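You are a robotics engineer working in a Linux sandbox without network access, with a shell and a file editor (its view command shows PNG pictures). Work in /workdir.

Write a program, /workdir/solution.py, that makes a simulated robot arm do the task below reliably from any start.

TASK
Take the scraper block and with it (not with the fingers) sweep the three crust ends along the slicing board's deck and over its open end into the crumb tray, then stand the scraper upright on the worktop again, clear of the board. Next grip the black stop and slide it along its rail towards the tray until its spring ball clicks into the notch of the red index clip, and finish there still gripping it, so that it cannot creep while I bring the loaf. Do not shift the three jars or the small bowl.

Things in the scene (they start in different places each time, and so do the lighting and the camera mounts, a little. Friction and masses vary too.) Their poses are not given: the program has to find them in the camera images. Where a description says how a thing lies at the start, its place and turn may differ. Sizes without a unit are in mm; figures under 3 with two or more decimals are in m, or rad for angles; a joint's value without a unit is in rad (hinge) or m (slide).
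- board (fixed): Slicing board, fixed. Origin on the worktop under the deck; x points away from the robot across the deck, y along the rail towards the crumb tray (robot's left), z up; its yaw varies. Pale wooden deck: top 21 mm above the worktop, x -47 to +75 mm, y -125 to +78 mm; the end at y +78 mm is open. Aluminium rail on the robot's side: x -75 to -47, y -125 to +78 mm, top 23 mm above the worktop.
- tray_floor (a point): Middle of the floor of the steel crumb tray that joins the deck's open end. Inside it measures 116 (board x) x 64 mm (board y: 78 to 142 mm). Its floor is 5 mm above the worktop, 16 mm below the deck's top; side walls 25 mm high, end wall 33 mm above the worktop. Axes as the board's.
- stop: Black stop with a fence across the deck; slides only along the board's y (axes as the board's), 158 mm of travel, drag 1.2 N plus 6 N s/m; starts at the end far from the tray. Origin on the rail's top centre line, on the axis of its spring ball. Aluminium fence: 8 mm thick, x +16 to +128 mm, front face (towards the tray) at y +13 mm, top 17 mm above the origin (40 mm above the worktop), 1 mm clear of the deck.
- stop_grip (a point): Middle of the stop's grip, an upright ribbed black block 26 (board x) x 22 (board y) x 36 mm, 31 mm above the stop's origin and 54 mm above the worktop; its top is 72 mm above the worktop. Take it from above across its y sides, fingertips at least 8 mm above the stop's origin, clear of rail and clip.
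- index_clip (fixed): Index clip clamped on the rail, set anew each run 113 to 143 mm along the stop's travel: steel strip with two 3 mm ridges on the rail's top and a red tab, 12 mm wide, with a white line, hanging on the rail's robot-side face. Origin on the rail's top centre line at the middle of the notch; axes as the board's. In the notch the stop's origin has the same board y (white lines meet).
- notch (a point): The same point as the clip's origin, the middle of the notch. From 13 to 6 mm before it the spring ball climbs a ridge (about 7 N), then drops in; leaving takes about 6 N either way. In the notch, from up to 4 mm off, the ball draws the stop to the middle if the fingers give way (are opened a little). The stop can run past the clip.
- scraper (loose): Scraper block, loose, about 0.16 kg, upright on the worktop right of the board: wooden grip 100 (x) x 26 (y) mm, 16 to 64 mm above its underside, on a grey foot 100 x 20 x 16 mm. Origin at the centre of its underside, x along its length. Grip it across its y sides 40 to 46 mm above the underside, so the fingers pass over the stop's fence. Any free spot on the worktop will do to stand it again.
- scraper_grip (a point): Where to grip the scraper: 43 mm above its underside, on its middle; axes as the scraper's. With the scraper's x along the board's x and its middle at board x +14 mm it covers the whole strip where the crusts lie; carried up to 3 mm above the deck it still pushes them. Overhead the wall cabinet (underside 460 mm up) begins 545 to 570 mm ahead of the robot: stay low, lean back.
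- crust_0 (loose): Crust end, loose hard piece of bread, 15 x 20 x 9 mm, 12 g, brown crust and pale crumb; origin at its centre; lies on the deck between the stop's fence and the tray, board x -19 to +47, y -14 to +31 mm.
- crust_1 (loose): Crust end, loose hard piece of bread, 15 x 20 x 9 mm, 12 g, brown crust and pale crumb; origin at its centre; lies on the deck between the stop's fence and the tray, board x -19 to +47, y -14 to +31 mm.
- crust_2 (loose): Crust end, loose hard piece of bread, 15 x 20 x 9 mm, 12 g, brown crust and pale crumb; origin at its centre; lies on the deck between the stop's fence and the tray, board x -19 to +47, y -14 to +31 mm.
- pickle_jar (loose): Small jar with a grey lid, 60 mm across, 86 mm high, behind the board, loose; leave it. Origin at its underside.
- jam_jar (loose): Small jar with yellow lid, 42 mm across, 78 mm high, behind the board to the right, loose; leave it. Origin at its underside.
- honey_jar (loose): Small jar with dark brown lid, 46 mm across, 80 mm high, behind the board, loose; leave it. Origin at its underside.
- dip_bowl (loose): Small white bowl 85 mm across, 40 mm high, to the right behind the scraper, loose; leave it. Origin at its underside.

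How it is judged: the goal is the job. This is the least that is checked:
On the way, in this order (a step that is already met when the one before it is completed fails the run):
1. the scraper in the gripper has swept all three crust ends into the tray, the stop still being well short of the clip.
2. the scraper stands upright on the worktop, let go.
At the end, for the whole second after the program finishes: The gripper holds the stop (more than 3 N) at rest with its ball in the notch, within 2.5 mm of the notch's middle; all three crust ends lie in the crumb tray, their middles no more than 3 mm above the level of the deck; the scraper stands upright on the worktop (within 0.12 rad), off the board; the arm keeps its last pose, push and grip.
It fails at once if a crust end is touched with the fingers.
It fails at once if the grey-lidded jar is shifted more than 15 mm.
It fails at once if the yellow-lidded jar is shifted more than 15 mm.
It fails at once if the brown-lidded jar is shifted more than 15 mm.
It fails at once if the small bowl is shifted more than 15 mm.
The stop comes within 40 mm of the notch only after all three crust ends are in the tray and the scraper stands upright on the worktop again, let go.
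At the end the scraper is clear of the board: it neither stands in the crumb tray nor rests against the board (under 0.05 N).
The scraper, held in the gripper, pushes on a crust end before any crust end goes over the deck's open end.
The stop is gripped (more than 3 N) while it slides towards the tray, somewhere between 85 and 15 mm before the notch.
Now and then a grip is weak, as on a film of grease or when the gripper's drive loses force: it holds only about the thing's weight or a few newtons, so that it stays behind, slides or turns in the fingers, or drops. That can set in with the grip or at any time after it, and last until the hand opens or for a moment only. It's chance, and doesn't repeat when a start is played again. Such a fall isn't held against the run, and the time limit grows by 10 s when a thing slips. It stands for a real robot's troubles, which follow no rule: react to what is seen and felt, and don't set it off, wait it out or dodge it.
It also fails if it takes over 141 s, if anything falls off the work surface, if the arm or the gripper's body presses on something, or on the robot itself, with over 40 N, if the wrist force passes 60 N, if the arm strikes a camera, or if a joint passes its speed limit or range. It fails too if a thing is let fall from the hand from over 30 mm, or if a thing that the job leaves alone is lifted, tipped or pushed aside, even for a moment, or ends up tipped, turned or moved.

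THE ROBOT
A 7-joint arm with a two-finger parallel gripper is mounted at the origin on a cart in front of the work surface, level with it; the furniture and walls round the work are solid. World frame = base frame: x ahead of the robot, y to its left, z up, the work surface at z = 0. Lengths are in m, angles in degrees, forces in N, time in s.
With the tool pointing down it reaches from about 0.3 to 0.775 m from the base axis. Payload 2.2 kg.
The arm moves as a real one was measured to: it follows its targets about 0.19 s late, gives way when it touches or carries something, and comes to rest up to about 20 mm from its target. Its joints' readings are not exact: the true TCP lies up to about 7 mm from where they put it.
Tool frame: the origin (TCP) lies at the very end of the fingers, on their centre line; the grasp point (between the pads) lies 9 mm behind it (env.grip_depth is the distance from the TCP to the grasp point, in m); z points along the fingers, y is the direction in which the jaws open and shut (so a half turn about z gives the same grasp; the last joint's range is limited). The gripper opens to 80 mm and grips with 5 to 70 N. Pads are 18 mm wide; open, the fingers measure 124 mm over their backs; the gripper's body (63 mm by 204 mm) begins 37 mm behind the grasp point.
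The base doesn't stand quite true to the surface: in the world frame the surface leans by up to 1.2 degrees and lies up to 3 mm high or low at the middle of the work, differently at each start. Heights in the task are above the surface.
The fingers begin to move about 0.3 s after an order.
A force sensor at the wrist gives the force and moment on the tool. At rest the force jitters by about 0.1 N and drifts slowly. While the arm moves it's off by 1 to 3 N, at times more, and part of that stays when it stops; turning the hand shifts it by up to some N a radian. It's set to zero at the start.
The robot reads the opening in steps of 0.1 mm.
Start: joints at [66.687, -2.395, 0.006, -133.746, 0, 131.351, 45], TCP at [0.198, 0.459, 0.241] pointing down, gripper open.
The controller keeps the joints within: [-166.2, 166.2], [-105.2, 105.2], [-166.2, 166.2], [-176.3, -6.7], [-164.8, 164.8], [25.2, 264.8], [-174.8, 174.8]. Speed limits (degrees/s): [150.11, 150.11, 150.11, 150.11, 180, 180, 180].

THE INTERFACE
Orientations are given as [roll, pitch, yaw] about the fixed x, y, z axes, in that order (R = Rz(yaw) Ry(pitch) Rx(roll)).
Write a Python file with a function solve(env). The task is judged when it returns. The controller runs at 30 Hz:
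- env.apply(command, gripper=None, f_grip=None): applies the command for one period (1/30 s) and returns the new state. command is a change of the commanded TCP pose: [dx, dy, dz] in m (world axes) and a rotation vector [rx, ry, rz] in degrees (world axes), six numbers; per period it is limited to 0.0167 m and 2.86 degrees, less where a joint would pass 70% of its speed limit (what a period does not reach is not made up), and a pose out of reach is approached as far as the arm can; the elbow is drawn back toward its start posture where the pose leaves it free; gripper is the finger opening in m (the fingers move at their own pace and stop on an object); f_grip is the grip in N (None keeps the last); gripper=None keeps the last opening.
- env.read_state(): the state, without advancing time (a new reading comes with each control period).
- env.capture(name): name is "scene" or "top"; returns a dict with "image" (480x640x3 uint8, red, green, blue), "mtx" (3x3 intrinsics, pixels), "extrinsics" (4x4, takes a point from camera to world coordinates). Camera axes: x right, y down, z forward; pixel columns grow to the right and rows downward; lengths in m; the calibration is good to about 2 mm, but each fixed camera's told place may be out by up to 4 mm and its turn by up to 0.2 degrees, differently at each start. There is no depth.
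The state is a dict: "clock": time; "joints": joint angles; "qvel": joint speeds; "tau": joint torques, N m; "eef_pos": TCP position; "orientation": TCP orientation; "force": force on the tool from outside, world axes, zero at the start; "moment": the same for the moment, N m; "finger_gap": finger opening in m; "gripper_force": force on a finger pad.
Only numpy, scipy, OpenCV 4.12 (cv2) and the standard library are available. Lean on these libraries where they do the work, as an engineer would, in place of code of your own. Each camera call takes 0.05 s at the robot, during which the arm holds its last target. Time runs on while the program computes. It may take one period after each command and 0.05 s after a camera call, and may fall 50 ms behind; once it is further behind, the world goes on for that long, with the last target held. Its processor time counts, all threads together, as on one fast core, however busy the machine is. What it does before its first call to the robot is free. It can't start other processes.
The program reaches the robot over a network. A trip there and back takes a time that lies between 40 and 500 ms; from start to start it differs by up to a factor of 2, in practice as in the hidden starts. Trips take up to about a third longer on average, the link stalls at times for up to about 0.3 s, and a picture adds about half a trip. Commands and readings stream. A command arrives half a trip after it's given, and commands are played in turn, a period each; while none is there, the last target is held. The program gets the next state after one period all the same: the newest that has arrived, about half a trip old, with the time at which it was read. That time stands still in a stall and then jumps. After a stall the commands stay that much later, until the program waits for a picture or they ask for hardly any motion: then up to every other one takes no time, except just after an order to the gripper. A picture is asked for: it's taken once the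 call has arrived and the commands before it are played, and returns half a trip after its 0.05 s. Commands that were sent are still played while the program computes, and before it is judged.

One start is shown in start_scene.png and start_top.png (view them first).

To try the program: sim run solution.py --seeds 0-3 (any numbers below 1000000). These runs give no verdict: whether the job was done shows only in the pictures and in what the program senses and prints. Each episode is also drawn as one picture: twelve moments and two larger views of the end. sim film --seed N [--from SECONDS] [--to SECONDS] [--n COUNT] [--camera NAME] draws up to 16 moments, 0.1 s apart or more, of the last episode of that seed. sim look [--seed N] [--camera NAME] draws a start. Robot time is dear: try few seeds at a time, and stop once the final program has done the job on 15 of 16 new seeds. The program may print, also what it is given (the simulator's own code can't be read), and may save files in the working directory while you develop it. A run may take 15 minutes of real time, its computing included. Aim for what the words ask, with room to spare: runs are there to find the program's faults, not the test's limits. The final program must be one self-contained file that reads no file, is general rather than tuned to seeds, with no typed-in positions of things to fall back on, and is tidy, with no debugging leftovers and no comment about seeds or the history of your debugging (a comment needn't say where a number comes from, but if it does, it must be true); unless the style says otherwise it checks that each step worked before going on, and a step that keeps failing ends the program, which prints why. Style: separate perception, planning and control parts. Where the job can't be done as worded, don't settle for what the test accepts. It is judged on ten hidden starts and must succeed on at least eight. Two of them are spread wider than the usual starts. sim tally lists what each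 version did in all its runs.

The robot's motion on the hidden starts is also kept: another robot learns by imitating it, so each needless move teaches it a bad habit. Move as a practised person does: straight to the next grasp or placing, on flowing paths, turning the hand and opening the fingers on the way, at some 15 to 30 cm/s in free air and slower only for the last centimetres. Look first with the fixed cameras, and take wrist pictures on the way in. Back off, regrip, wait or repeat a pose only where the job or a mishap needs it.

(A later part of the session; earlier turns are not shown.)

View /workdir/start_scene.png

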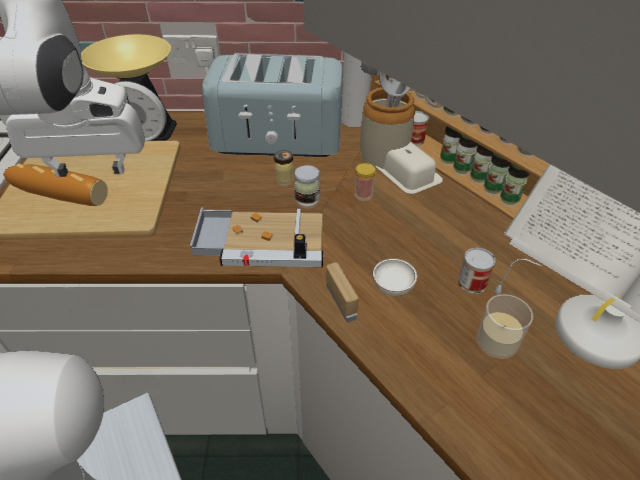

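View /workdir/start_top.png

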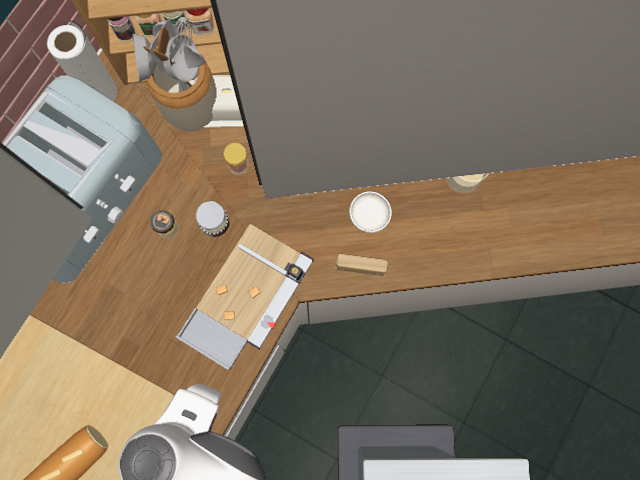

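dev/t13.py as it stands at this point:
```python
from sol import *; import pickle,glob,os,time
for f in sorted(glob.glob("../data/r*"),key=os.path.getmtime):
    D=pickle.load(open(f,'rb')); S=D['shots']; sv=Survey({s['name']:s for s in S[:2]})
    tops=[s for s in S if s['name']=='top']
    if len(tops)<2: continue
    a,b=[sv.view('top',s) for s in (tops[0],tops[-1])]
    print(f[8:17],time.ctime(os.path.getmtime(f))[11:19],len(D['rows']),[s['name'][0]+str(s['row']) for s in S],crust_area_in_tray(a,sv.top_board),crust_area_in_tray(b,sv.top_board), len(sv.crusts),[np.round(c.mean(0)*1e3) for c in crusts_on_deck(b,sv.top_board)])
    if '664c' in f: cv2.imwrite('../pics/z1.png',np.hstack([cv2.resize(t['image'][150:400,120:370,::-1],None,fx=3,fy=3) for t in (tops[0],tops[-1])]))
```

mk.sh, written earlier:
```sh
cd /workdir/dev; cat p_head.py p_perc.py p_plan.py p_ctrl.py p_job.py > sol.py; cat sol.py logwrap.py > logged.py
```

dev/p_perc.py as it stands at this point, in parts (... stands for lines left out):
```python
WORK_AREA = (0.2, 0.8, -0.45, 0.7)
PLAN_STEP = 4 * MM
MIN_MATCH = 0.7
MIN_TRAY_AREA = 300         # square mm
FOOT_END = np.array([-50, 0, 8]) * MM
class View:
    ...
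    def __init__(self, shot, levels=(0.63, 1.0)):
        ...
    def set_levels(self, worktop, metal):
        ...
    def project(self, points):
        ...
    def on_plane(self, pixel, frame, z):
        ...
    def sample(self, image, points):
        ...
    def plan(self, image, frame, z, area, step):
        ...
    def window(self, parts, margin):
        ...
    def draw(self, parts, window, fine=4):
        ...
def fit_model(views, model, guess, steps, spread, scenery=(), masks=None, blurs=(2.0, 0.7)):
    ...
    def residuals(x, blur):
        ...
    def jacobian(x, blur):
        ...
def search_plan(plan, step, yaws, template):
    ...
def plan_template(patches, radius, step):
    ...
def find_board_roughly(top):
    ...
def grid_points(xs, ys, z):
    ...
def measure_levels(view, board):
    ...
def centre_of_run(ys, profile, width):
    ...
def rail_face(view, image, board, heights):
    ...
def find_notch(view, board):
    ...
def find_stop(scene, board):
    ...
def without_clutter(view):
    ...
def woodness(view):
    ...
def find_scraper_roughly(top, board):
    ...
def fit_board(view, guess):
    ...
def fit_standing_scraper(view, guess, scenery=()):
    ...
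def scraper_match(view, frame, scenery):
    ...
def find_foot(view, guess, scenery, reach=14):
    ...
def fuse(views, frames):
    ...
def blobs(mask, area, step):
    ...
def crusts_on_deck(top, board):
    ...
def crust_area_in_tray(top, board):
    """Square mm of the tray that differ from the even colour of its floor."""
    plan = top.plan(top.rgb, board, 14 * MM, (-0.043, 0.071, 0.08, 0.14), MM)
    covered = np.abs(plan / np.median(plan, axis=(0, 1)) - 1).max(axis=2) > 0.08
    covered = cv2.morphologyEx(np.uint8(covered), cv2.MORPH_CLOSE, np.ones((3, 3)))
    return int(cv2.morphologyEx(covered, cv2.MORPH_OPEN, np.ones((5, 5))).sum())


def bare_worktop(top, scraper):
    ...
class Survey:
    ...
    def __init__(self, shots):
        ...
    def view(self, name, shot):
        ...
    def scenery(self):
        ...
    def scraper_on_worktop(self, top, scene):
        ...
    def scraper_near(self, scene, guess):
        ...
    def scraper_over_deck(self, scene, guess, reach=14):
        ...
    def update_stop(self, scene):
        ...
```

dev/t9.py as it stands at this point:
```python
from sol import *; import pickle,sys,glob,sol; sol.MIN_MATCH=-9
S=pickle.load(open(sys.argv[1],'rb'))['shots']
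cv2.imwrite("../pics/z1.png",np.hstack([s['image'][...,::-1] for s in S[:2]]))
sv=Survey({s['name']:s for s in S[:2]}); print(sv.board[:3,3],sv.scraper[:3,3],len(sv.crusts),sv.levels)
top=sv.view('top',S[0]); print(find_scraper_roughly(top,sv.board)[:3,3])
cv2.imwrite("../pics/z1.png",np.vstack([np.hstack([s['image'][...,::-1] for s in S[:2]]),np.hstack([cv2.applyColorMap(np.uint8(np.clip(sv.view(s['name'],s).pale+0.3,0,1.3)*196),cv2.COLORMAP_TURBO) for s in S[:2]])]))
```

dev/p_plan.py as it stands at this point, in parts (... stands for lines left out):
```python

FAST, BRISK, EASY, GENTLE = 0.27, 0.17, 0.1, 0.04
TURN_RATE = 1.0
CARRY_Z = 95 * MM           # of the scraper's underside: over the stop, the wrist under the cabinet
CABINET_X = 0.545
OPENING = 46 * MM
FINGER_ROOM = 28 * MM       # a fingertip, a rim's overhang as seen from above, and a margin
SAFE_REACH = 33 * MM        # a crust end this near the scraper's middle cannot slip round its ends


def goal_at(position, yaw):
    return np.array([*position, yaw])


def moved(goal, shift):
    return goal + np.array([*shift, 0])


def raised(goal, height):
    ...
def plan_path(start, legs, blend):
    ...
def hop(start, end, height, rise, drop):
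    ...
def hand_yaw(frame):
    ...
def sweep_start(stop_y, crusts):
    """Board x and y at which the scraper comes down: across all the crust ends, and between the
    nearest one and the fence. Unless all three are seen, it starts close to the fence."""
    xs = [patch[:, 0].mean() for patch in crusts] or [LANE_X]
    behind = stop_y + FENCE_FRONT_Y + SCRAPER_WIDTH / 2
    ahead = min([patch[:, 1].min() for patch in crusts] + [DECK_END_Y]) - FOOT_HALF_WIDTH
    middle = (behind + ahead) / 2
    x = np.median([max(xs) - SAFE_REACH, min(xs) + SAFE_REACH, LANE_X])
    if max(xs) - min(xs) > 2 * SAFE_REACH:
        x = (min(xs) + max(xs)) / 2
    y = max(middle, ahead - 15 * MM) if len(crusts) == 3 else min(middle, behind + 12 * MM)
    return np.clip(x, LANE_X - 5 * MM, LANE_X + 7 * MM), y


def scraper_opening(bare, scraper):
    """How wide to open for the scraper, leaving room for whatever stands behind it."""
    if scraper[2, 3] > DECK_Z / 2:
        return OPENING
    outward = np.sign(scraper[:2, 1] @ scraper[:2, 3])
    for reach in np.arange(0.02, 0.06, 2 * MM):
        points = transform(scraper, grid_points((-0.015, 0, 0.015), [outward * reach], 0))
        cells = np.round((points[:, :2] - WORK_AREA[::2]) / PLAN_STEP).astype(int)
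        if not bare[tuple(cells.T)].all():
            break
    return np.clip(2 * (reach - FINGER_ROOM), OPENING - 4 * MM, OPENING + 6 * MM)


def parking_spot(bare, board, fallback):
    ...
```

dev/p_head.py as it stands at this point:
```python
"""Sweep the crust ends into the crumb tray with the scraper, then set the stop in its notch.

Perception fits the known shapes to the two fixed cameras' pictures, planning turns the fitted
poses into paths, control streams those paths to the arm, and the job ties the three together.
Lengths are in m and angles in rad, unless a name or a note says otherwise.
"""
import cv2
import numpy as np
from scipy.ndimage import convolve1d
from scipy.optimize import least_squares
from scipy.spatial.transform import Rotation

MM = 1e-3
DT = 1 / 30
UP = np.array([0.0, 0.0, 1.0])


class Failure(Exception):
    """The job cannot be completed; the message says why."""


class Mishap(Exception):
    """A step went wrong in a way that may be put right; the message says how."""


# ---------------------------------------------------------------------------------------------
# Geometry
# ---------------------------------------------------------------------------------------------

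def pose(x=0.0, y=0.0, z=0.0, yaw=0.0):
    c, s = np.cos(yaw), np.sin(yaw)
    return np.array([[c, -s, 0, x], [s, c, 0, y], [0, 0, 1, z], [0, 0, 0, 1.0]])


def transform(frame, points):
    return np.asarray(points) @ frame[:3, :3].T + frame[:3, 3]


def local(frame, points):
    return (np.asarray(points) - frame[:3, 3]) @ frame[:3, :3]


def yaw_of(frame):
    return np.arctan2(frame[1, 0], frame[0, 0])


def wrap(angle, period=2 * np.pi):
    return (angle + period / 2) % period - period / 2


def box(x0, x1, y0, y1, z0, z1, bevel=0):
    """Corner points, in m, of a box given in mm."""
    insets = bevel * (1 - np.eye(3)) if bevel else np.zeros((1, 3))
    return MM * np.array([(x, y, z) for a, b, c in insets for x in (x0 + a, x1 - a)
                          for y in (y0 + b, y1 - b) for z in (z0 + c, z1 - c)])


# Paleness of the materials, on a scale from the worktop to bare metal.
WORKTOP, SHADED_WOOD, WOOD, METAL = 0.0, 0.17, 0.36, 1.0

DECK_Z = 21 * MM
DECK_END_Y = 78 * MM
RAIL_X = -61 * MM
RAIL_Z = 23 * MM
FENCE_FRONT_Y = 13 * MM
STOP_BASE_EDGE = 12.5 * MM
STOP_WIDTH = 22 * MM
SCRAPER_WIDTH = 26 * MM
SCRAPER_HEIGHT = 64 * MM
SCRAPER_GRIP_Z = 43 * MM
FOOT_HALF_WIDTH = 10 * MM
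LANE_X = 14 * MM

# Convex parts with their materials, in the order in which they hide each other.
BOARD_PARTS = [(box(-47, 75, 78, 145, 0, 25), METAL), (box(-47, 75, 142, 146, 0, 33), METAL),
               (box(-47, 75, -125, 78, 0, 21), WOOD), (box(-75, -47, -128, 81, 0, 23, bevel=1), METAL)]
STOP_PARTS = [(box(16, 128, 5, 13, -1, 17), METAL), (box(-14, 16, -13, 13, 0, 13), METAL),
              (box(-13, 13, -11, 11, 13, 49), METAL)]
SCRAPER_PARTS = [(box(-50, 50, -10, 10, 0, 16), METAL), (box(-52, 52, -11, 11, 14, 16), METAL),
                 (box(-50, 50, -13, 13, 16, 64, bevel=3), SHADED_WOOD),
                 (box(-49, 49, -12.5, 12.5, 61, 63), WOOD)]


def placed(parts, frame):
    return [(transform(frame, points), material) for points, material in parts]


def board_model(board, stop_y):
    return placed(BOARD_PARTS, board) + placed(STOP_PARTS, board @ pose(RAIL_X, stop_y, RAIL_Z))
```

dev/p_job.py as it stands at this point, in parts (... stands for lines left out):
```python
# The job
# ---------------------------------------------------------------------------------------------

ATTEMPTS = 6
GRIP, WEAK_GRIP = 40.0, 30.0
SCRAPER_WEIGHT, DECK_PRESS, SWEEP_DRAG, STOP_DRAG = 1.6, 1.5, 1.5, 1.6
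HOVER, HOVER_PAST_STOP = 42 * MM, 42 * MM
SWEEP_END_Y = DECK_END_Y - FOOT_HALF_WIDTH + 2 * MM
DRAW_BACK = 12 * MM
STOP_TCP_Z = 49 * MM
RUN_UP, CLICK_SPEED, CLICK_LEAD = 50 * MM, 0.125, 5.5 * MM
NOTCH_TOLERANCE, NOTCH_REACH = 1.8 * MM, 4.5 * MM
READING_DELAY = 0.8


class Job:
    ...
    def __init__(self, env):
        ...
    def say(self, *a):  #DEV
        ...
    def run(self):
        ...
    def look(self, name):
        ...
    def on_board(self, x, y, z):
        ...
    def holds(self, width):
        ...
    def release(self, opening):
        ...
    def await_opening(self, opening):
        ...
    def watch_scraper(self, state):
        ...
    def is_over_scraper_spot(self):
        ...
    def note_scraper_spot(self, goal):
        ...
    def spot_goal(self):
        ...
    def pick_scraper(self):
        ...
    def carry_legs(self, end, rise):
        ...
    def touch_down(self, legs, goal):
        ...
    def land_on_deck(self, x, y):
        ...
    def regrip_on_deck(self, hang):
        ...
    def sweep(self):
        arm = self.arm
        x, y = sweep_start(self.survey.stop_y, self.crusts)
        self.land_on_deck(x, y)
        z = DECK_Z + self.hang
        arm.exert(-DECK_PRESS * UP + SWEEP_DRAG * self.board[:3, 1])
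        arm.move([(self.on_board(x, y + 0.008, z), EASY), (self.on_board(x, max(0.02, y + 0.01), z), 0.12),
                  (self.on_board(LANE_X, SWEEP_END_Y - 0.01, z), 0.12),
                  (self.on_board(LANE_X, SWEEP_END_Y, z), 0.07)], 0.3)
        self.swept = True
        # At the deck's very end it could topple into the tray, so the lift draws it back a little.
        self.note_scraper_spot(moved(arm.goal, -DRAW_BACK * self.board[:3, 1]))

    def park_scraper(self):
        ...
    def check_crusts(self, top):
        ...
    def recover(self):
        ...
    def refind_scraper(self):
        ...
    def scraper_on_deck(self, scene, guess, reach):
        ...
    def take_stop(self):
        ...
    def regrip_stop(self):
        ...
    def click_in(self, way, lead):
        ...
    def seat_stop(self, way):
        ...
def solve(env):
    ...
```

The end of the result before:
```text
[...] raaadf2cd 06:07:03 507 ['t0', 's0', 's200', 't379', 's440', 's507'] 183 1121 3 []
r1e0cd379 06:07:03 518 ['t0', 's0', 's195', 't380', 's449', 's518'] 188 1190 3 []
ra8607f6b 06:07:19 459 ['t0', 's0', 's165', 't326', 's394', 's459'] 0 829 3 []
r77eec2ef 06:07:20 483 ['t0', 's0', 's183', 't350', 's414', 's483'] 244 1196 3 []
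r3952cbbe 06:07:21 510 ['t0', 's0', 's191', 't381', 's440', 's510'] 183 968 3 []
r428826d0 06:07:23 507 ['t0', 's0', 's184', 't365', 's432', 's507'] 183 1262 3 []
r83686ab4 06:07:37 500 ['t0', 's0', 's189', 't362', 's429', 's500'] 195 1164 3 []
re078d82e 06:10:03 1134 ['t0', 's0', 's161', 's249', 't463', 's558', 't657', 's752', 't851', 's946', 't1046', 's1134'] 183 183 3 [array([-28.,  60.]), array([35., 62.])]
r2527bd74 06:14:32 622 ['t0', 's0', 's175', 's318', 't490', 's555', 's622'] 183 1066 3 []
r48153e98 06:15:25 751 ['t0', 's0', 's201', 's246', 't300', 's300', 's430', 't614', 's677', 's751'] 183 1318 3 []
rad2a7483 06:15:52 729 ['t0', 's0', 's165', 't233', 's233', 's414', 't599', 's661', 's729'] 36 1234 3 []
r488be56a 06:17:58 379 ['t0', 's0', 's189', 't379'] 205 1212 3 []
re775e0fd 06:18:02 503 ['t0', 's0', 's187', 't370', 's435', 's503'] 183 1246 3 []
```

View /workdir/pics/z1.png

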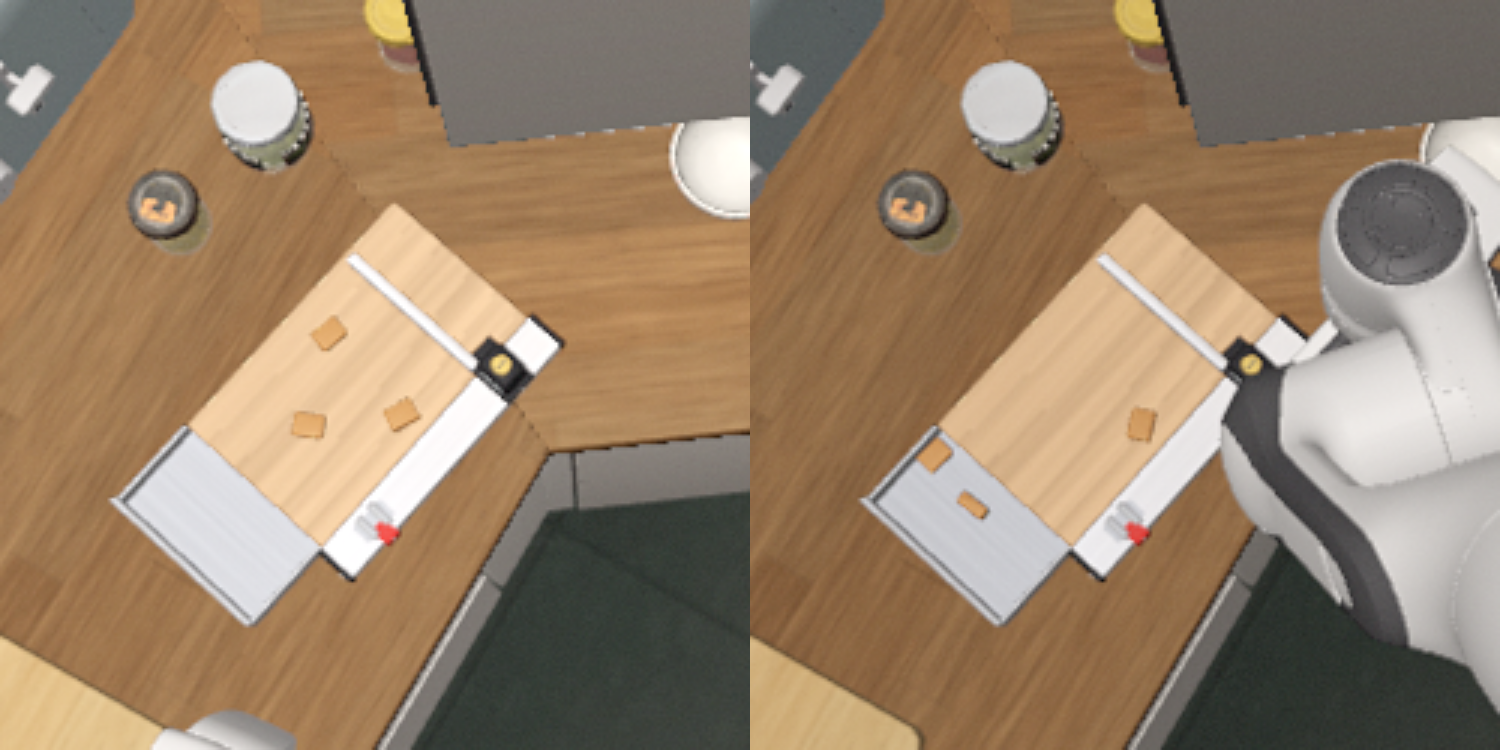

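```bash
cd /workdir/dev; sed -i 's/(-0.043, 0.071, 0.08, 0.14), MM)/(-0.043, 0.066, 0.08, 0.14), MM)/' p_perc.py; sh mk.sh; python3 t13.py | awk '{print $(NF-3),$(NF-2),$(NF-1),$NF}' | tr '\n' ';'; cat > fin.sh <<'E'
cd /workdir/dev; sh mk.sh; python3 - <<'P'
s=''.join(l for l in open('/workdir/dev/sol.py') if '#DEV' not in l)
open('/workdir/solution.py','w').write(s.replace("= False\n\n\n    def run","= False\n\n    def run"))
P
E
sh fin.sh; cd ..; echo; sim run solution.py --seeds 104-107 | sed 's/(forces smoothed.*limit)//'
```

```text
575 3 [array([-28., -12.])];0 948 3 [];0 1049 3 [];0 953 3 [];0 751 3 [];0 913 3 [];0 813 3 [];0 715 3 [];0 1039 3 [];0 1045 3 [];0 1109 3 [];0 920 3 [];0 1247 3 [];0 907 3 [];0 782 3 [];0 784 3 [];0 948 3 [];0 1001 3 [];0 832 3 [];0 952 3 [];0 785 3 [];0 1081 3 [];0 913 3 [];[array([-28., 60.]), array([35., 62.])];0 897 3 [];0 1136 3 [];0 1192 3 [];0 994 3 [];0 1067 3 [];
seed 104: ran (22.0 s, 0.17 s of it while the program computed)
  peaks : {'wrist_N': 9.08, 'joint_speed': 0.42}
  printed:
    Done: crust ends in the tray, scraper standing, stop held in the notch.
seed 105: ran (23.97 s, 0.17 s of it while the program computed)
  peaks : {'wrist_N': 9.8, 'joint_speed': 0.32}
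  printed:
    Done: crust ends in the tray, scraper standing, stop held in the notch.
seed 106: ran (22.08 s, 0.17 s of it while the program computed)
  peaks : {'wrist_N': 6.77, 'joint_speed': 0.36}
  printed:
    Done: crust ends in the tray, scraper standing, stop held in the notch.
seed 107: ran (23.16 s, 0.17 s of it while the program computed)
  peaks : {'wrist_N': 7.02, 'joint_speed': 0.39}
  printed:
    Done: crust ends in the tray, scraper standing, stop held in the notch.
seed 104 drawn, picture: /workdir/pics/film_53_104.png
seed 105 drawn, picture: /workdir/pics/film_53_105.png
seed 106 drawn, picture: /workdir/pics/film_53_106.png
seed 107 drawn, picture: /workdir/pics/film_53_107.png
4 run
```

```bash
cd /workdir; cat > dev/ends.py <<'E'
import cv2,sys,numpy as np
t=[]
for f in sys.argv[1:]:
    im=cv2.imread(f); a=im[820:1040,140:380]; b=im[810:1030,740:980]
    x=cv2.resize(np.hstack([a,b]),None,fx=1.6,fy=1.6,interpolation=cv2.INTER_CUBIC); cv2.putText(x,f.split('_')[-1][:-4],(5,20),0,0.7,(0,255,255),2); t.append(x)
while len(t)%2: t.append(t[0]*0)
cv2.imwrite('pics/z1.png',np.vstack([np.hstack(t[i:i+2]) for i in range(0,len(t),2)]))
E
python3 dev/ends.py pics/film_53_10*.png
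```

View /workdir/pics/z1.png

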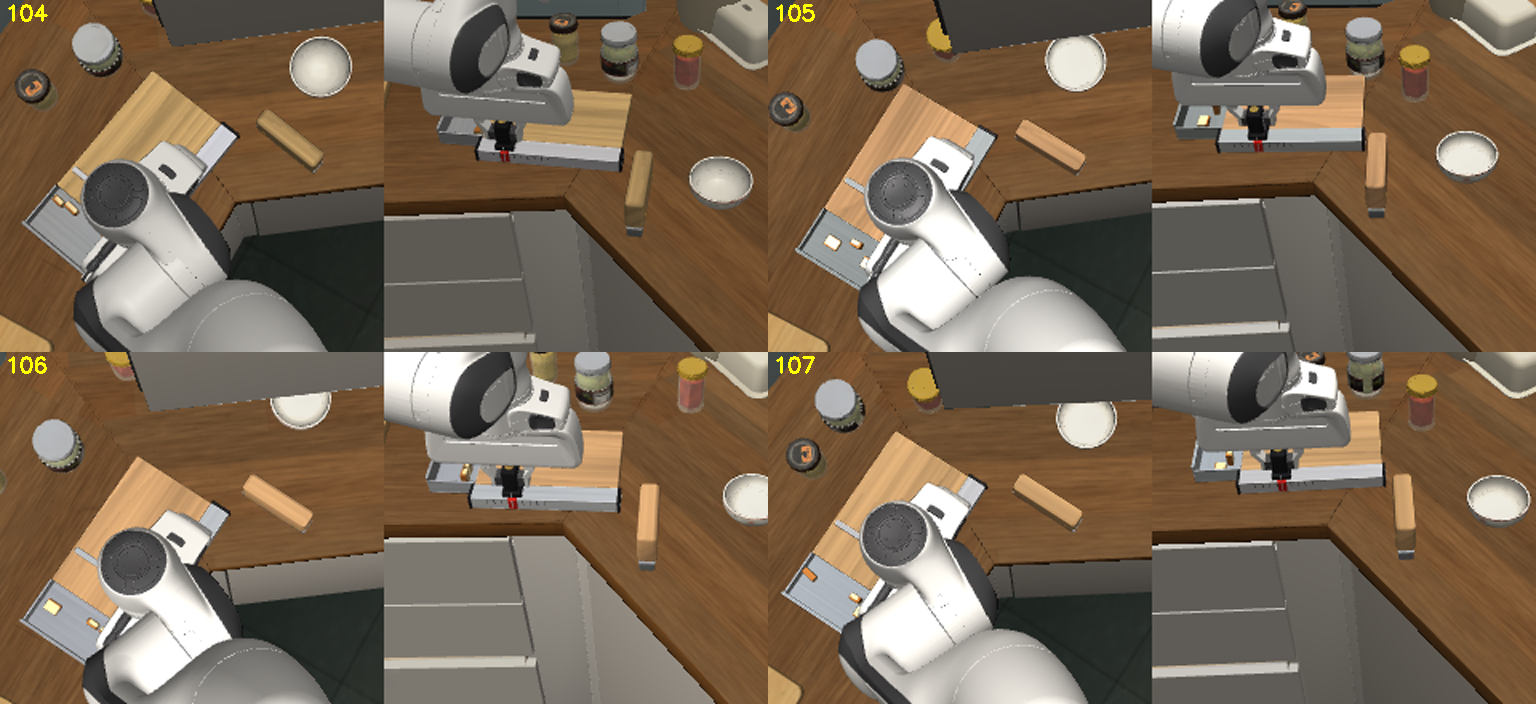

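```bash
cd /workdir; sim run solution.py --seeds 108-113 | sed 's/(forces smoothed.*limit)//' | tee /tmp/o.txt; python3 dev/ends.py $(grep -o '/workdir/pics/film.*png' /tmp/o.txt)
```

View /workdir/pics/z1.png

```text
seed 108: ran (21.69 s, 0.18 s of it while the program computed)
  peaks : {'wrist_N': 6.41, 'joint_speed': 0.4}
  printed:
    Done: crust ends in the tray, scraper standing, stop held in the notch.
seed 109: ran (24.42 s, 0.2 s of it while the program computed)
  peaks : {'wrist_N': 10.18, 'joint_speed': 0.26}
  printed:
    Done: crust ends in the tray, scraper standing, stop held in the notch.
seed 110: ran (21.77 s, 0.17 s of it while the program computed)
  peaks : {'wrist_N': 6.67, 'joint_speed': 0.38}
  printed:
    Done: crust ends in the tray, scraper standing, stop held in the notch.
seed 111: ran (22.72 s, 0.17 s of it while the program computed)
  peaks : {'wrist_N': 11.23, 'joint_speed': 0.33}
  printed:
    Done: crust ends in the tray, scraper standing, stop held in the notch.
seed 112: ran (35.84 s, 0.16 s of it while the program computed)
  peaks : {'wrist_N': 10.91, 'joint_speed': 0.41}
  printed:
    A crust end is still on the deck; sweeping again.
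    Done: crust ends in the tray, scraper standing, stop held in the notch.
seed 113: ran (26.58 s, 0.17 s of it while the program computed)
  peaks : {'wrist_N': 8.69, 'joint_speed': 0.35}
  printed:
    Mishap: the grip is too weak to lift the scraper.
    Done: crust ends in the tray, scraper standing, stop held in the notch.
seed 108 drawn, picture: /workdir/pics/film_59_108.png
seed 109 drawn, picture: /workdir/pics/film_59_109.png
seed 110 drawn, picture: /workdir/pics/film_59_110.png
seed 111 drawn, picture: /workdir/pics/film_59_111.png
seed 112 drawn, picture: /workdir/pics/film_59_112.png
seed 113 drawn, picture: /workdir/pics/film_59_113.png
6 run
```

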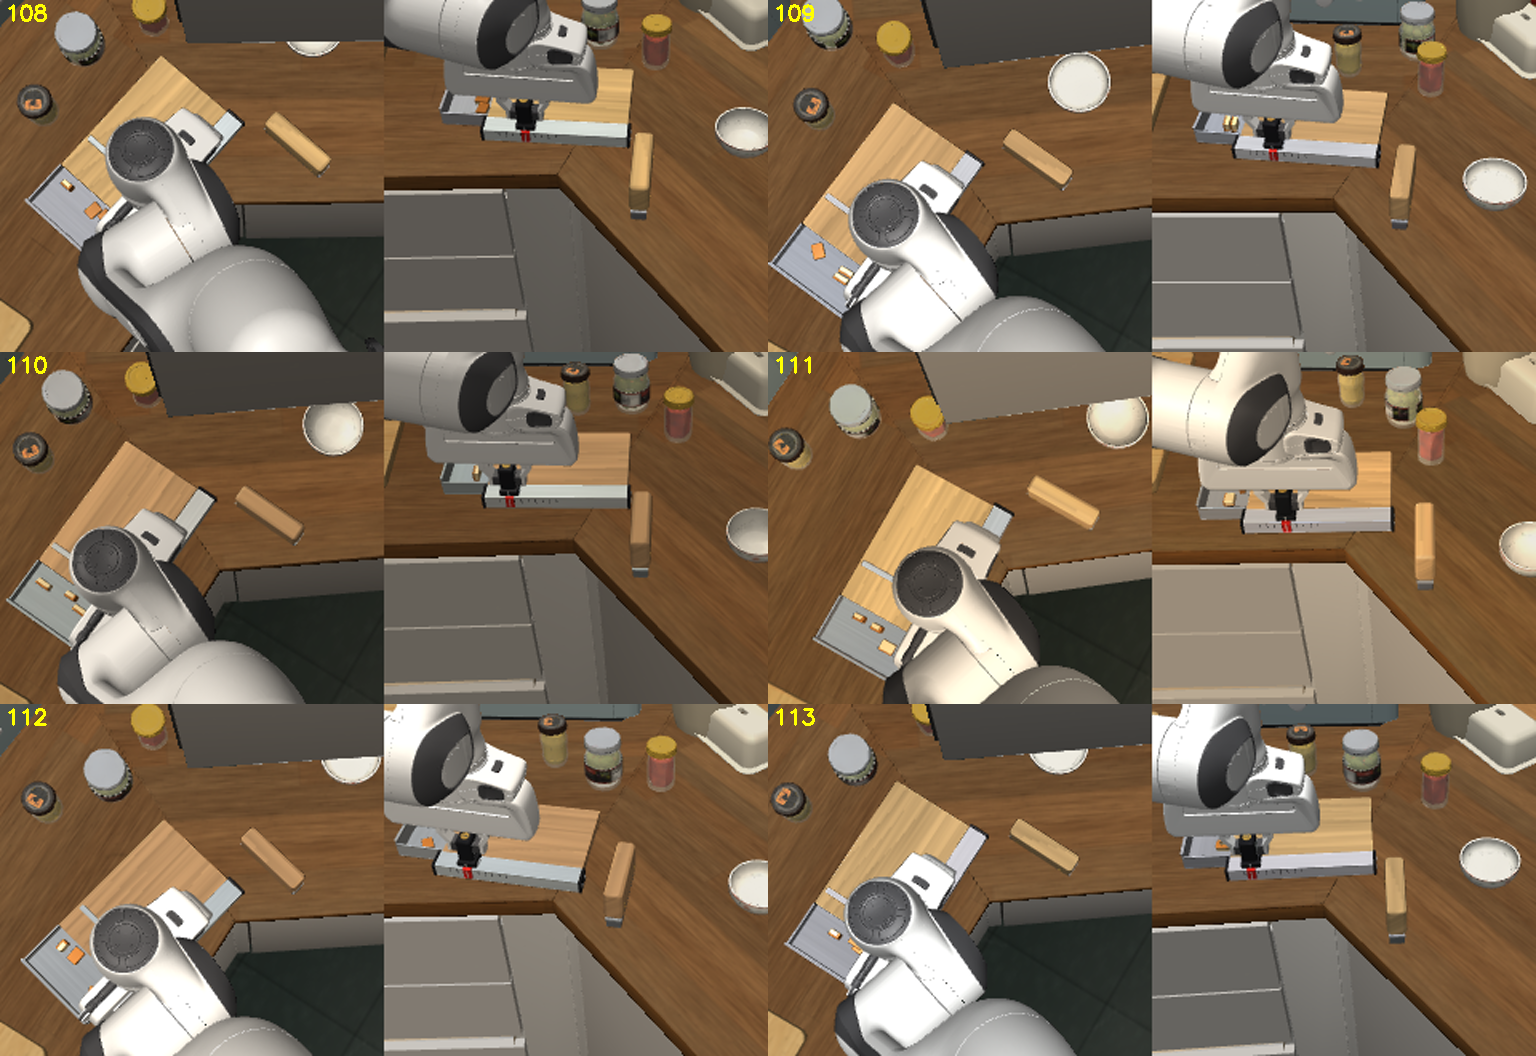

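```bash
cd /workdir; sim film --seed 112 --from 8 --to 15.5 --n 16 --camera scene; sim run dev/logged.py --seeds 112 | sed 's/ err \[.*F /  F/'
```

```text
picture: /workdir/pics/part_2_112.png
seed 112: ran (35.97 s, 0.25 s of it while the program computed)
  peaks (forces smoothed over 0.04 s; joint_speed as a share of its limit): {'wrist_N': 11.57, 'joint_speed': 0.41}
  printed:
    5.5 gripped  F[-0.6  0.1  2.8]
    9.1 hover [ 0.2  1.7 -0. ] -0.5 9.0 -57.0  F[ 0.3 -0.2 -1.7]
    10.4 touch -0.2 -1.6  F[ 0.1 -0.6  1.7]
    10.4 landed [-0.   1.6 -0. ] [  8.6 -57.6  53.1]  F[ 0.1 -0.6  1.7]
    15.1 touch 0.4 -1.1  F[-1.  -0.4  1.7]
    16.2 crusts 2 625  F[0.2 0.  0.7]
    A crust end is still on the deck; sweeping again.
    17.6 gripped  F[-0.1 -0.1  1.1]
    20.4 hover [-0.1  1.8 -0. ] 0.2 9.0 -55.1  F[ 0.2 -0.1 -1.4]
    22.1 touch -0.3 -1.5  F[-0.9 -1.   2.1]
    22.1 landed [-0.4  1.7 -0. ] [  9.6 -53.7  52.6]  F[-0.9 -1.   2.1]
    27.0 touch 0.5 -1.5  F[-0.9 -0.7  2.3]
    27.9 crusts 0 1115  F[ 0.2 -0.  -0.3]
    31.1 stop 121.9 True 95.6  F[-0.1 -0.1 -1. ]
    34.4 way 0.3  F[ 1.   2.8 -2.8]
    Done: crust ends in the tray, scraper standing, stop held in the notch.
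    LOG /workdir/data/r993f222f.pkl
seed 112 drawn, picture: /workdir/pics/film_60_112.png
1 run
```

```bash
cd /workdir/dev; cat > t14.py <<'E'
from sol import *; import pickle,sys
D=pickle.load(open(sys.argv[1],'rb')); S=D['shots']; sv=Survey({s['name']:s for s in S[:2]})
print(sv.stop_y)
t=[]
for s in S:
    if s['name']=='top':
        v=sv.view('top',s); c=crusts_on_deck(v,sv.top_board); print([(np.round(p.mean(0)*1e3),len(p)) for p in c])
        t.append(np.uint8(np.clip(v.plan(v.rgb,sv.top_board,0.027,(-0.08,0.09,-0.13,0.15),0.0005),0,255))[::-1,::-1,::-1])
cv2.imwrite('../pics/z1.png',np.hstack(t))
E
python3 t14.py ../data/r993f222f.pkl
```

View /workdir/pics/z1.png

View /workdir/pics/part_2_112.png

```text
-0.09307304320409368
[(array([-31., -26.]), 409), (array([30., 51.]), 422), (array([42., -8.]), 419)]
[(array([-35.,  72.]), 250), (array([39., 73.]), 233)]
[]
```

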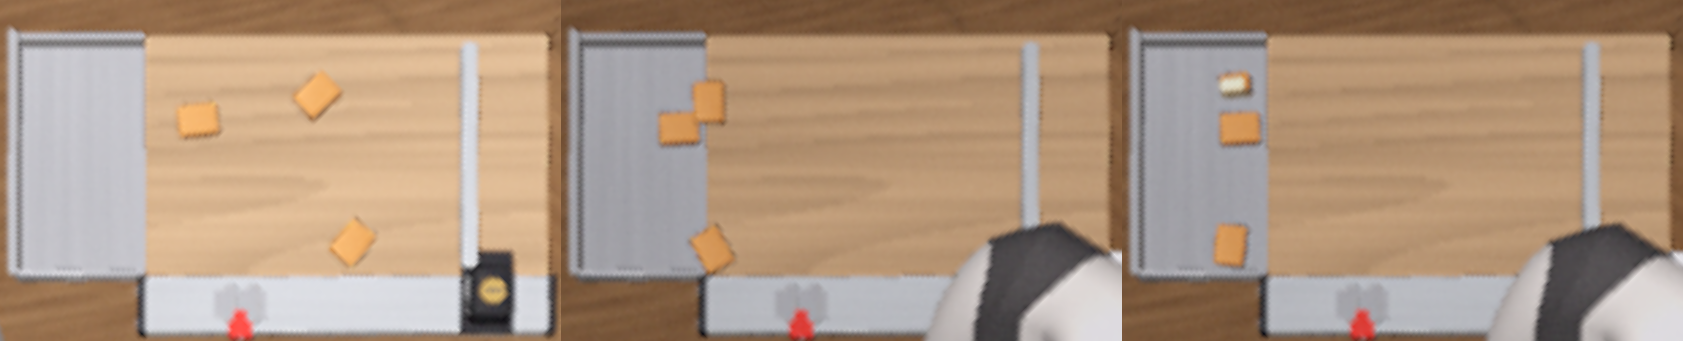

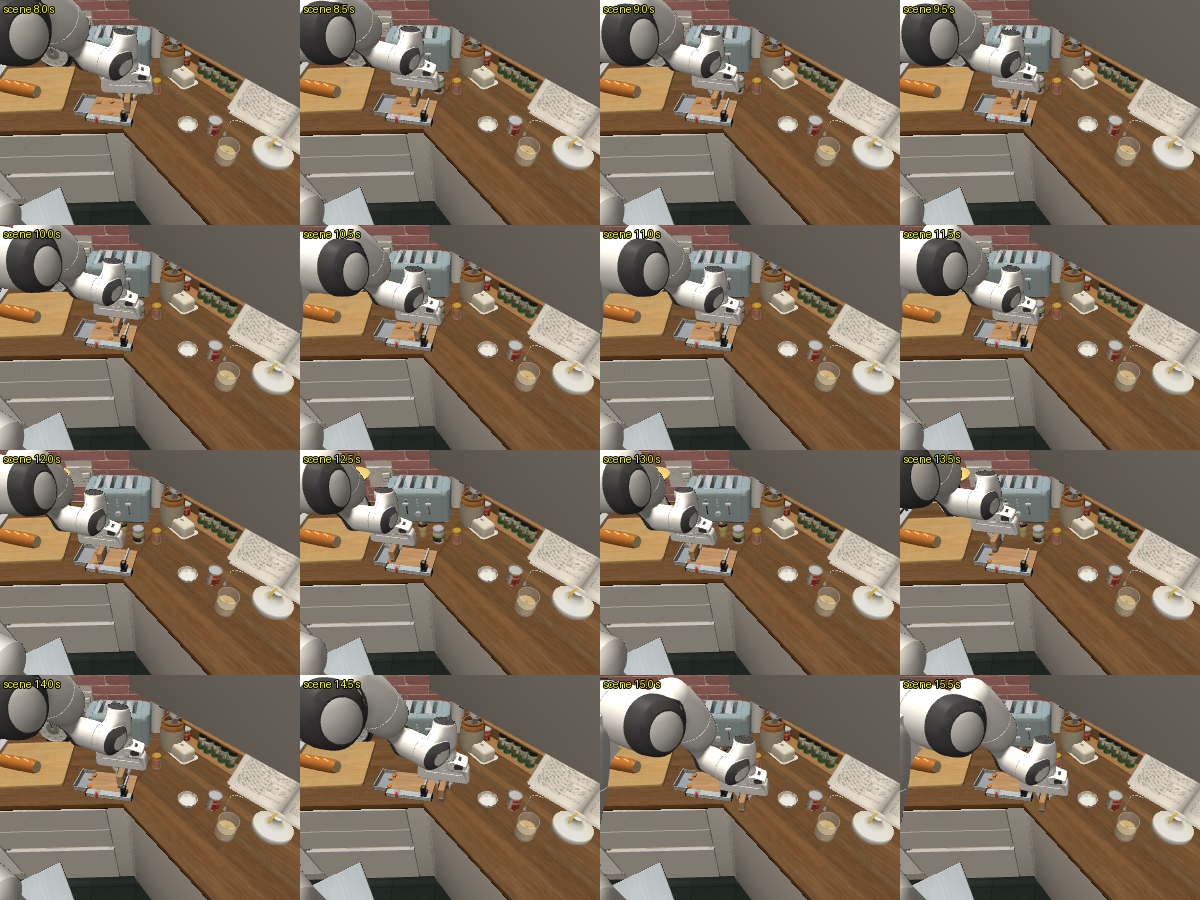

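```bash
cd /workdir/dev; cat > t15.py <<'E'
from sol import *; import pickle,glob,os,time
for f in sorted(glob.glob("../data/r*"),key=os.path.getmtime)[-22:]:
    D=pickle.load(open(f,'rb')); S=D['shots']; sv=Survey({s['name']:s for s in S[:2]})
    R=D['rows']; tops=[s['row'] for s in S if s['name']=='top']
    if len(tops)<2: continue
    a=[s['row'] for s in S if s['name']=='scene'][1]
    P=local(sv.board,[r['eef_pos'] for r in R])*1e3; G=local(sv.board,[r['ref'][:3] for r in R])*1e3; F=np.array([r['force'] for r in R])@sv.board[:3,:3]
    b=tops[1]; i=a+np.argmax(G[a:b,1]); low=np.where(P[a:b,2]<G[i,2]+7)[0]+a
    if not len(low): continue
    j=low[np.argmax(P[low,1])]
    print(f[8:17],time.ctime(os.path.getmtime(f))[11:19],"goal",G[i].round(1),"reached",P[j].round(1),"short",round(G[i,1]-P[j,1],1),"F",F[j-10:j-2].mean(0).round(1))
    if '993f' in f:
        for k in range(i-25,i+40,2): print(k,G[k].round(1),P[k].round(1),F[k].round(1),round(R[k]['clock'],2))
E
python3 t15.py
```

```text
rf385567c 06:04:04 goal [14.9 70.  54.8] reached [15.9 70.6 55.2] short -0.6 F [ 0.2 -1.   3.3]
r0b9ebf45 06:04:05 goal [14.6 67.5 56.7] reached [14.9 67.6 60.6] short -0.1 F [-0.4 -0.8  2.9]
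r8c7baf94 06:04:08 goal [13.8 69.  52.4] reached [13.6 71.8 52.2] short -2.8 F [ 0.3 -0.1  2. ]
r23e5092b 06:04:09 goal [21.8 67.  56.3] reached [22.1 69.8 54.4] short -2.8 F [ 0.1 -0.1  2.8]
r8606924c 06:04:22 goal [12.9 68.8 56.1] reached [12.9 69.9 59.6] short -1.1 F [ 0.9 -0.2  0.4]
r3320c756 06:06:39 goal [16.3 68.2 53.4] reached [16.  69.6 59.3] short -1.4 F [-0.1 -0.6  0.7]
r54ce8dde 06:07:01 goal [15.7 66.9 52.6] reached [15.3 69.6 59.5] short -2.7 F [ 0.3  0.1 -0.9]
r565091bb 06:07:02 goal [15.6 67.2 59.6] reached [15.3 68.8 63.6] short -1.5 F [-0.3 -1.   4.1]
raaadf2cd 06:07:03 goal [16.  69.  60.7] reached [16.1 70.6 62.6] short -1.6 F [ 0.1 -0.5  2.5]
r1e0cd379 06:07:03 goal [14.  63.8 53.2] reached [14.4 66.6 60. ] short -2.9 F [ 0.4  0.2 -0.3]
ra8607f6b 06:07:19 goal [14.9 69.4 53.7] reached [14.2 71.2 60.2] short -1.7 F [ 0.2 -0.2 -1.1]
r77eec2ef 06:07:20 goal [12.4 69.5 56.5] reached [11.8 74.4 55.1] short -5.0 F [ 0.2 -0.5 -0.4]
r3952cbbe 06:07:21 goal [16.  66.5 59.5] reached [16.2 69.5 61.6] short -2.9 F [-0.1 -0.3  1. ]
r428826d0 06:07:23 goal [13.9 66.3 51.8] reached [14.6 68.  58.5] short -1.7 F [ 0.2 -0.7  1.8]
r83686ab4 06:07:37 goal [18.3 66.4 54.9] reached [18.3 69.1 58.7] short -2.7 F [ 0.2 -0.1  1.2]
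re078d82e 06:10:03 goal [10.7 33.3 53.3] reached [ 9.5 36.1 47.3] short -2.8 F [-0.2 -0.1  0.1]
r2527bd74 06:14:32 goal [10.8 66.6 57.6] reached [11.  69.3 55.4] short -2.7 F [-0.3 -0.2  1.8]
r48153e98 06:15:25 goal [-79.1 274.7 240.8] reached [-57.1 187.1 211.8] short 87.6 F [-0.6  0.9 -0.4]
rad2a7483 06:15:52 goal [-121.9  274.6  241.3] reached [-136.4  158.8  213.9] short 115.8 F [ 0.2  0.3 -0.8]
r488be56a 06:17:58 goal [15.8 64.8 55.9] reached [16.5 66.6 54.7] short -1.8 F [-0.  -0.6  1.8]
re775e0fd 06:18:02 goal [14.8 70.2 54.4] reached [15.6 71.2 55. ] short -1.0 F [ 0.3 -0.5  3. ]
r993f222f 06:21:17 goal [14.  68.4 53.1] reached [18.3 57.9 55.5] short 10.5 F [ 2.8 -4.8 -0.4]
257 [ 9.  -4.3 53.1] [  9.9 -59.2  52.9] [-1.5  0.1  3.6] 10.99
259 [ 9.   3.7 53.1] [ 10.  -59.2  52.9] [-1.2  0.1  3.6] 11.06
261 [ 9.1 11.7 53.1] [ 10.  -59.2  52.9] [-1.7  0.2  4.1] 11.12
263 [ 9.5 19.7 53.1] [ 10.  -59.2  52.8] [-0.9 -0.1  3.4] 11.19
265 [10.2 27.6 53.1] [ 10.1 -59.2  52.9] [-0.6 -1.2  2.3] 11.27
267 [11.2 35.6 53.1] [ 10.2 -58.6  52.9] [-0.4 -1.5  1.9] 11.33
269 [12.1 43.5 53.1] [ 10.4 -56.8  52.8] [-0.  -1.4  3.2] 11.4
271 [13.1 51.2 53.1] [ 10.5 -54.7  52.7] [ 0.5 -2.   3. ] 11.44
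273 [13.7 57.9 53.1] [ 10.6 -49.7  52.7] [ 0.3 -1.5  2.1] 11.51
275 [14.  63.3 53.1] [ 10.6 -42.8  52.5] [-0.1 -1.3  2.2] 11.57
277 [14.  66.6 53.1] [ 10.6 -32.1  52.4] [ 0.5 -2.1  2.8] 11.66
279 [14.  68.1 53.1] [ 10.6 -22.7  52.2] [ 1.1 -1.8  2.9] 11.72
281 [14.  68.4 53.1] [ 10.6 -13.3  52.1] [-0.8 -1.8  3.4] 11.79
283 [14.  68.4 53.1] [10.5 -2.  52. ] [ 0.1 -1.7  2.6] 11.88
285 [14.  68.  53.1] [10.4  7.6 51.8] [-0.2 -2.1  1.6] 11.95
287 [14.  66.6 53.1] [10.5 15.6 51.7] [ 0.4 -1.4  1.2] 12.02
289 [14.  64.4 53.1] [10.9 21.4 51.7] [-0.4 -2.3  2.1] 12.07
291 [14.  61.7 53.1] [11.5 29.2 51.7] [-0.2 -2.2  0.5] 12.13
293 [14.  59.2 53.7] [12.  37.2 51.7] [ 0.1 -1.2  0.7] 12.2
295 [14.  57.4 57.2] [12.6 51.6 51.5] [ 0.3  0.2 -1.6] 12.32
297 [14.  56.5 65. ] [13.7 55.  52.2] [ 2.9 -6.4 -0.5] 12.38
299 [14.  56.3 75.7] [15.1 55.8 53.1] [ 2.9 -6.1 -0.4] 12.45
301 [13.6 55.3 86.6] [15.6 56.2 53.5] [ 3.  -5.5 -0.6] 12.48
303 [12.3 51.9 96.6] [16.3 56.7 54. ] [ 3.1 -5.8 -0.2] 12.55
305 [ 10.1  46.  105.5] [17.  57.2 54.5] [ 3.1 -4.8  0. ] 12.62
307 [  7.5  38.9 114. ] [17.6 57.6 55. ] [ 2.2 -4.  -0.5] 12.68
309 [  4.4  30.5 121.2] [18.  57.8 55.3] [ 2.6 -3.3 -0.6] 12.72
311 [ -0.   18.6 125.6] [18.3 57.9 55.4] [ 2.2 -3.1 -0.6] 12.79
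313 [ -5.7   3.3 127. ] [18.3 57.8 55.5] [ 2.2 -2.8 -0.7] 12.86
315 [-11.9 -13.4 127.1] [18.3 57.1 55.5] [ 0.6 -1.3 -1.1] 12.96
317 [-18.1 -30.3 127.1] [17.9 56.4 55.6] [ 0.8 -0.9 -1.6] 13.03
319 [-24.4 -47.2 127.1] [17.2 55.7 57.1] [ 0.3 -0.3 -2.4] 13.09
321 [-30.7 -64.  127.1] [16.2 55.3 61.7] [-0.1  0.1 -3.2] 13.16
```

```bash
cd /workdir/dev; python3 - <<'E'
def sub(f, pairs):
    s=open(f).read()
    for a,b in pairs:
        assert s.count(a)==1,(f,a,s.count(a))
        s=s.replace(a,b)
    open(f,'w').write(s)
sub('p_plan.py',[
("def scraper_opening(",'''def sweep_legs(x, y, crusts):
    """Board x, y and speed of each leg of the sweep that starts at (x, y). The tray's side walls
    stand proud of the deck, so a crust end next to the rail is steered inwards once it is caught."""
    centres = sorted(tuple(patch.mean(0)) for patch in crusts) or [(LANE_X, y)]
    (near_x, near_y), (far_x, _) = centres[0], centres[-1]
    end_x = LANE_X + np.clip(min(near_x + WALL_ROOM - near_x * 2 + TRAY_X[0], TRAY_X[1] - WALL_ROOM - far_x), 0, 5 * MM)
    caught_y = np.clip(near_y - 15 * MM, y + 10 * MM, SWEEP_END_Y - 35 * MM)
    steered_y = max(caught_y + 20 * MM, SWEEP_END_Y - 30 * MM)
    return [(x, y + 8 * MM, EASY), (x, caught_y, SWEEP_SPEED), (end_x, steered_y, SWEEP_SPEED),
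            (end_x, SWEEP_END_Y - 10 * MM, SWEEP_SPEED), (end_x, SWEEP_END_Y, 0.07)]


def scraper_opening('''),
("    end_x = LANE_X + np.clip(min(near_x + WALL_ROOM - near_x * 2 + TRAY_X[0], TRAY_X[1] - WALL_ROOM - far_x), 0, 5 * MM)\n",
 "    needed, spare = TRAY_X[0] + WALL_ROOM - near_x, TRAY_X[1] - WALL_ROOM - far_x\n    end_x = LANE_X + np.clip(min(needed, spare), 0, 5 * MM)\n"),
("cannot slip round its ends\n","cannot slip round its ends\nWALL_ROOM = 18 * MM         # from a crust end's middle to a side wall of the tray\nSWEEP_SPEED = 0.12\nSWEEP_END_Y = DECK_END_Y - FOOT_HALF_WIDTH + 3 * MM\n"),
("    y = max(middle, ahead - 15 * MM) if len(crusts) == 3 else min(middle, behind + 12 * MM)\n","    y = max(middle, ahead - 15 * MM) if len(crusts) == 3 else min(middle, behind + 12 * MM)\n"),
])
sub('p_head.py',[("RAIL_X = -61 * MM\n","TRAY_X = (-44 * MM, 72 * MM)\nRAIL_X = -61 * MM\n")])
sub('p_job.py',[
("SWEEP_END_Y = DECK_END_Y - FOOT_HALF_WIDTH + 2 * MM\n",""),
('''        z = DECK_Z + self.hang
''',''),
('''        arm.move([(self.on_board(x, y + 0.008, z), EASY), (self.on_board(x, max(0.02, y + 0.01), z), 0.12),
                  (self.on_board(LANE_X, SWEEP_END_Y - 0.01, z), 0.12),
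                  (self.on_board(LANE_X, SWEEP_END_Y, z), 0.07)], 0.3)
''','''        arm.move([(self.on_board(*corner, DECK_Z + self.hang), speed)
                  for *corner, speed in sweep_legs(x, y, self.crusts)], 0.3)
'''),
])
E
sh mk.sh; cat > t16.py <<'E'
from sol import *; import pickle,glob,os
for f in sorted(glob.glob("../data/r*"),key=os.path.getmtime):
    S=pickle.load(open(f,'rb'))['shots']; sv=Survey({s['name']:s for s in S[:2]})
    x,y=sweep_start(sv.stop_y,sv.crusts)
    print(f[8:17],[tuple(int(v) for v in np.round(c.mean(0)*1e3)) for c in sv.crusts],(round(x*1e3),round(y*1e3)),[(round(a*1e3),round(b*1e3)) for a,b,_ in sweep_legs(x,y,sv.crusts)], "scr",np.round(sv.scraper[:2,3]*1e3),round(np.degrees(yaw_of(sv.scraper))),"board",np.round(sv.board[:2,3]*1e3),round(np.degrees(yaw_of(sv.board))))
E
python3 t16.py
```

```text
r664c7d1e [(-29, -21), (13, 24), (44, -30)] (9, -55) [(9, -47), (9, -36), (17, 41), (17, 61), (17, 71)] scr [523.  12.] 80 board [483. 419.] 48
r2e3ef651 [(-14, -14), (-4, 42), (47, 16)] (14, -50) [(14, -42), (14, -29), (14, 41), (14, 61), (14, 71)] scr [519. -17.] 96 board [446. 403.] 65
ra323f307 [(5, 47), (9, -38), (51, 19)] (18, -66) [(18, -58), (18, 32), (14, 52), (14, 61), (14, 71)] scr [539.  51.] 115 board [494. 414.] 50
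r31d5b37b [(-21, -33), (30, 46), (50, 0)] (14, -63) [(14, -55), (14, -48), (14, 41), (14, 61), (14, 71)] scr [490. 186.] 100 board [492. 439.] 53
r4f6c36d5 [(1, -39), (44, 46), (52, -39)] (19, -65) [(19, -57), (19, -54), (14, 41), (14, 61), (14, 71)] scr [545.  93.] 95 board [476. 409.] 59
r2994abfa [(-25, -3), (20, 37), (38, -12)] (9, -46) [(9, -38), (9, -18), (14, 41), (14, 61), (14, 71)] scr [531. -30.] 89 board [475. 409.] 55
rdfea280c [(-5, -27), (1, 39), (47, -13)] (14, -59) [(14, -51), (14, -42), (14, 41), (14, 61), (14, 71)] scr [515.  99.] 89 board [479. 425.] 50
r32b0c0e9 [(-11, -25), (24, 38), (47, -2)] (14, -52) [(14, -44), (14, -40), (14, 41), (14, 61), (14, 71)] scr [518. 147.] 100 board [492. 401.] 52
rf385567c [(-17, -28), (-9, 25), (33, -1)] (14, -58) [(14, -50), (14, -43), (14, 41), (14, 61), (14, 71)] scr [521. 183.] 112 board [491. 466.] 62
r0b9ebf45 [(-19, 43), (7, -15), (36, 58)] (14, -46) [(14, -38), (14, 28), (14, 48), (14, 61), (14, 71)] scr [543.  38.] 84 board [484. 427.] 51
r8c7baf94 [(2, -25), (7, 23), (46, -4)] (14, -58) [(14, -50), (14, -40), (14, 41), (14, 61), (14, 71)] scr [532.  28.] 74 board [463. 440.] 52
r23e5092b [(-19, 11), (-14, -37), (47, -22)] (14, -63) [(14, -55), (14, -4), (14, 41), (14, 61), (14, 71)] scr [529. 151.] 113 board [486. 434.] 49
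r8606924c [(-14, -29), (3, 35), (50, -44)] (17, -68) [(17, -60), (17, -44), (14, 41), (14, 61), (14, 71)] scr [539.  49.] 102 board [512. 427.] 53
r3320c756 [(-9, -18), (-3, 51), (50, -16)] (17, -47) [(17, -39), (17, -33), (14, 41), (14, 61), (14, 71)] scr [523. 153.] 114 board [518. 357.] 62
r54ce8dde [(-19, -2), (-1, 44), (36, -4)] (14, -41) [(14, -33), (14, -17), (14, 41), (14, 61), (14, 71)] scr [555. -16.] 100 board [471. 391.] 55
r565091bb [(-12, -14), (15, 29), (38, -30)] (14, -56) [(14, -48), (14, -29), (14, 41), (14, 61), (14, 71)] scr [512.  85.] 91 board [485. 418.] 55
raaadf2cd [(-14, 3), (16, 45), (50, 12)] (17, -34) [(17, -26), (17, -12), (14, 41), (14, 61), (14, 71)] scr [527.  19.] 108 board [490. 399.] 49
r1e0cd379 [(-11, -19), (15, 27), (44, -3)] (14, -50) [(14, -42), (14, -34), (14, 41), (14, 61), (14, 71)] scr [545.  44.] 85 board [508. 409.] 64
ra8607f6b [(-12, -7), (22, 47), (45, -14)] (14, -45) [(14, -37), (14, -22), (14, 41), (14, 61), (14, 71)] scr [502. 178.] 97 board [470. 388.] 58
r77eec2ef [(-32, -12), (28, -31), (42, 45)] (9, -56) [(9, -48), (9, -27), (19, 41), (19, 61), (19, 71)] scr [511. 154.] 106 board [474. 422.] 50
r3952cbbe [(-22, -26), (-11, 49), (25, -7)] (11, -55) [(11, -47), (11, -41), (14, 41), (14, 61), (14, 71)] scr [506.  75.] 95 board [487. 433.] 50
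r428826d0 [(-24, -33), (22, 40), (37, -44)] (9, -68) [(9, -60), (9, -48), (14, 41), (14, 61), (14, 71)] scr [560.  71.] 92 board [499. 417.] 50
r83686ab4 [(-35, -15), (22, 41), (49, -27)] (9, -52) [(9, -44), (9, -30), (19, 41), (19, 61), (19, 71)] scr [540.  65.] 114 board [491. 425.] 60
re078d82e [(-34, -18), (18, -18), (44, 32)] (9, -50) [(9, -42), (9, -33), (19, 41), (19, 61), (19, 71)] scr [498. 169.] 96 board [456. 409.] 54
r2527bd74 [(-12, 0), (29, 42), (37, -41)] (14, -66) [(14, -58), (14, -15), (14, 41), (14, 61), (14, 71)] scr [502. 188.] 106 board [497. 382.] 57
r48153e98 [(-33, -7), (33, 44), (38, -36)] (9, -64) [(9, -56), (9, -22), (19, 41), (19, 61), (19, 71)] scr [543.  -9.] 97 board [474. 386.] 59
rad2a7483 [(-16, -30), (34, 33), (49, -27)] (16, -56) [(16, -48), (16, -45), (14, 41), (14, 61), (14, 71)] scr [547.  16.] 77 board [490. 390.] 53
r488be56a [(-35, -25), (-4, 43), (34, -5)] (9, -53) [(9, -45), (9, -40), (19, 41), (19, 61), (19, 71)] scr [546.  78.] 92 board [467. 407.] 64
re775e0fd [(-19, -11), (16, 43), (51, 2)] (16, -44) [(16, -36), (16, -26), (14, 41), (14, 61), (14, 71)] scr [539.  73.] 103 board [470. 397.] 49
r993f222f [(-31, -26), (30, 51), (42, -8)] (9, -57) [(9, -49), (9, -41), (19, 41), (19, 61), (19, 71)] scr [558.  51.] 97 board [453. 416.] 49
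```

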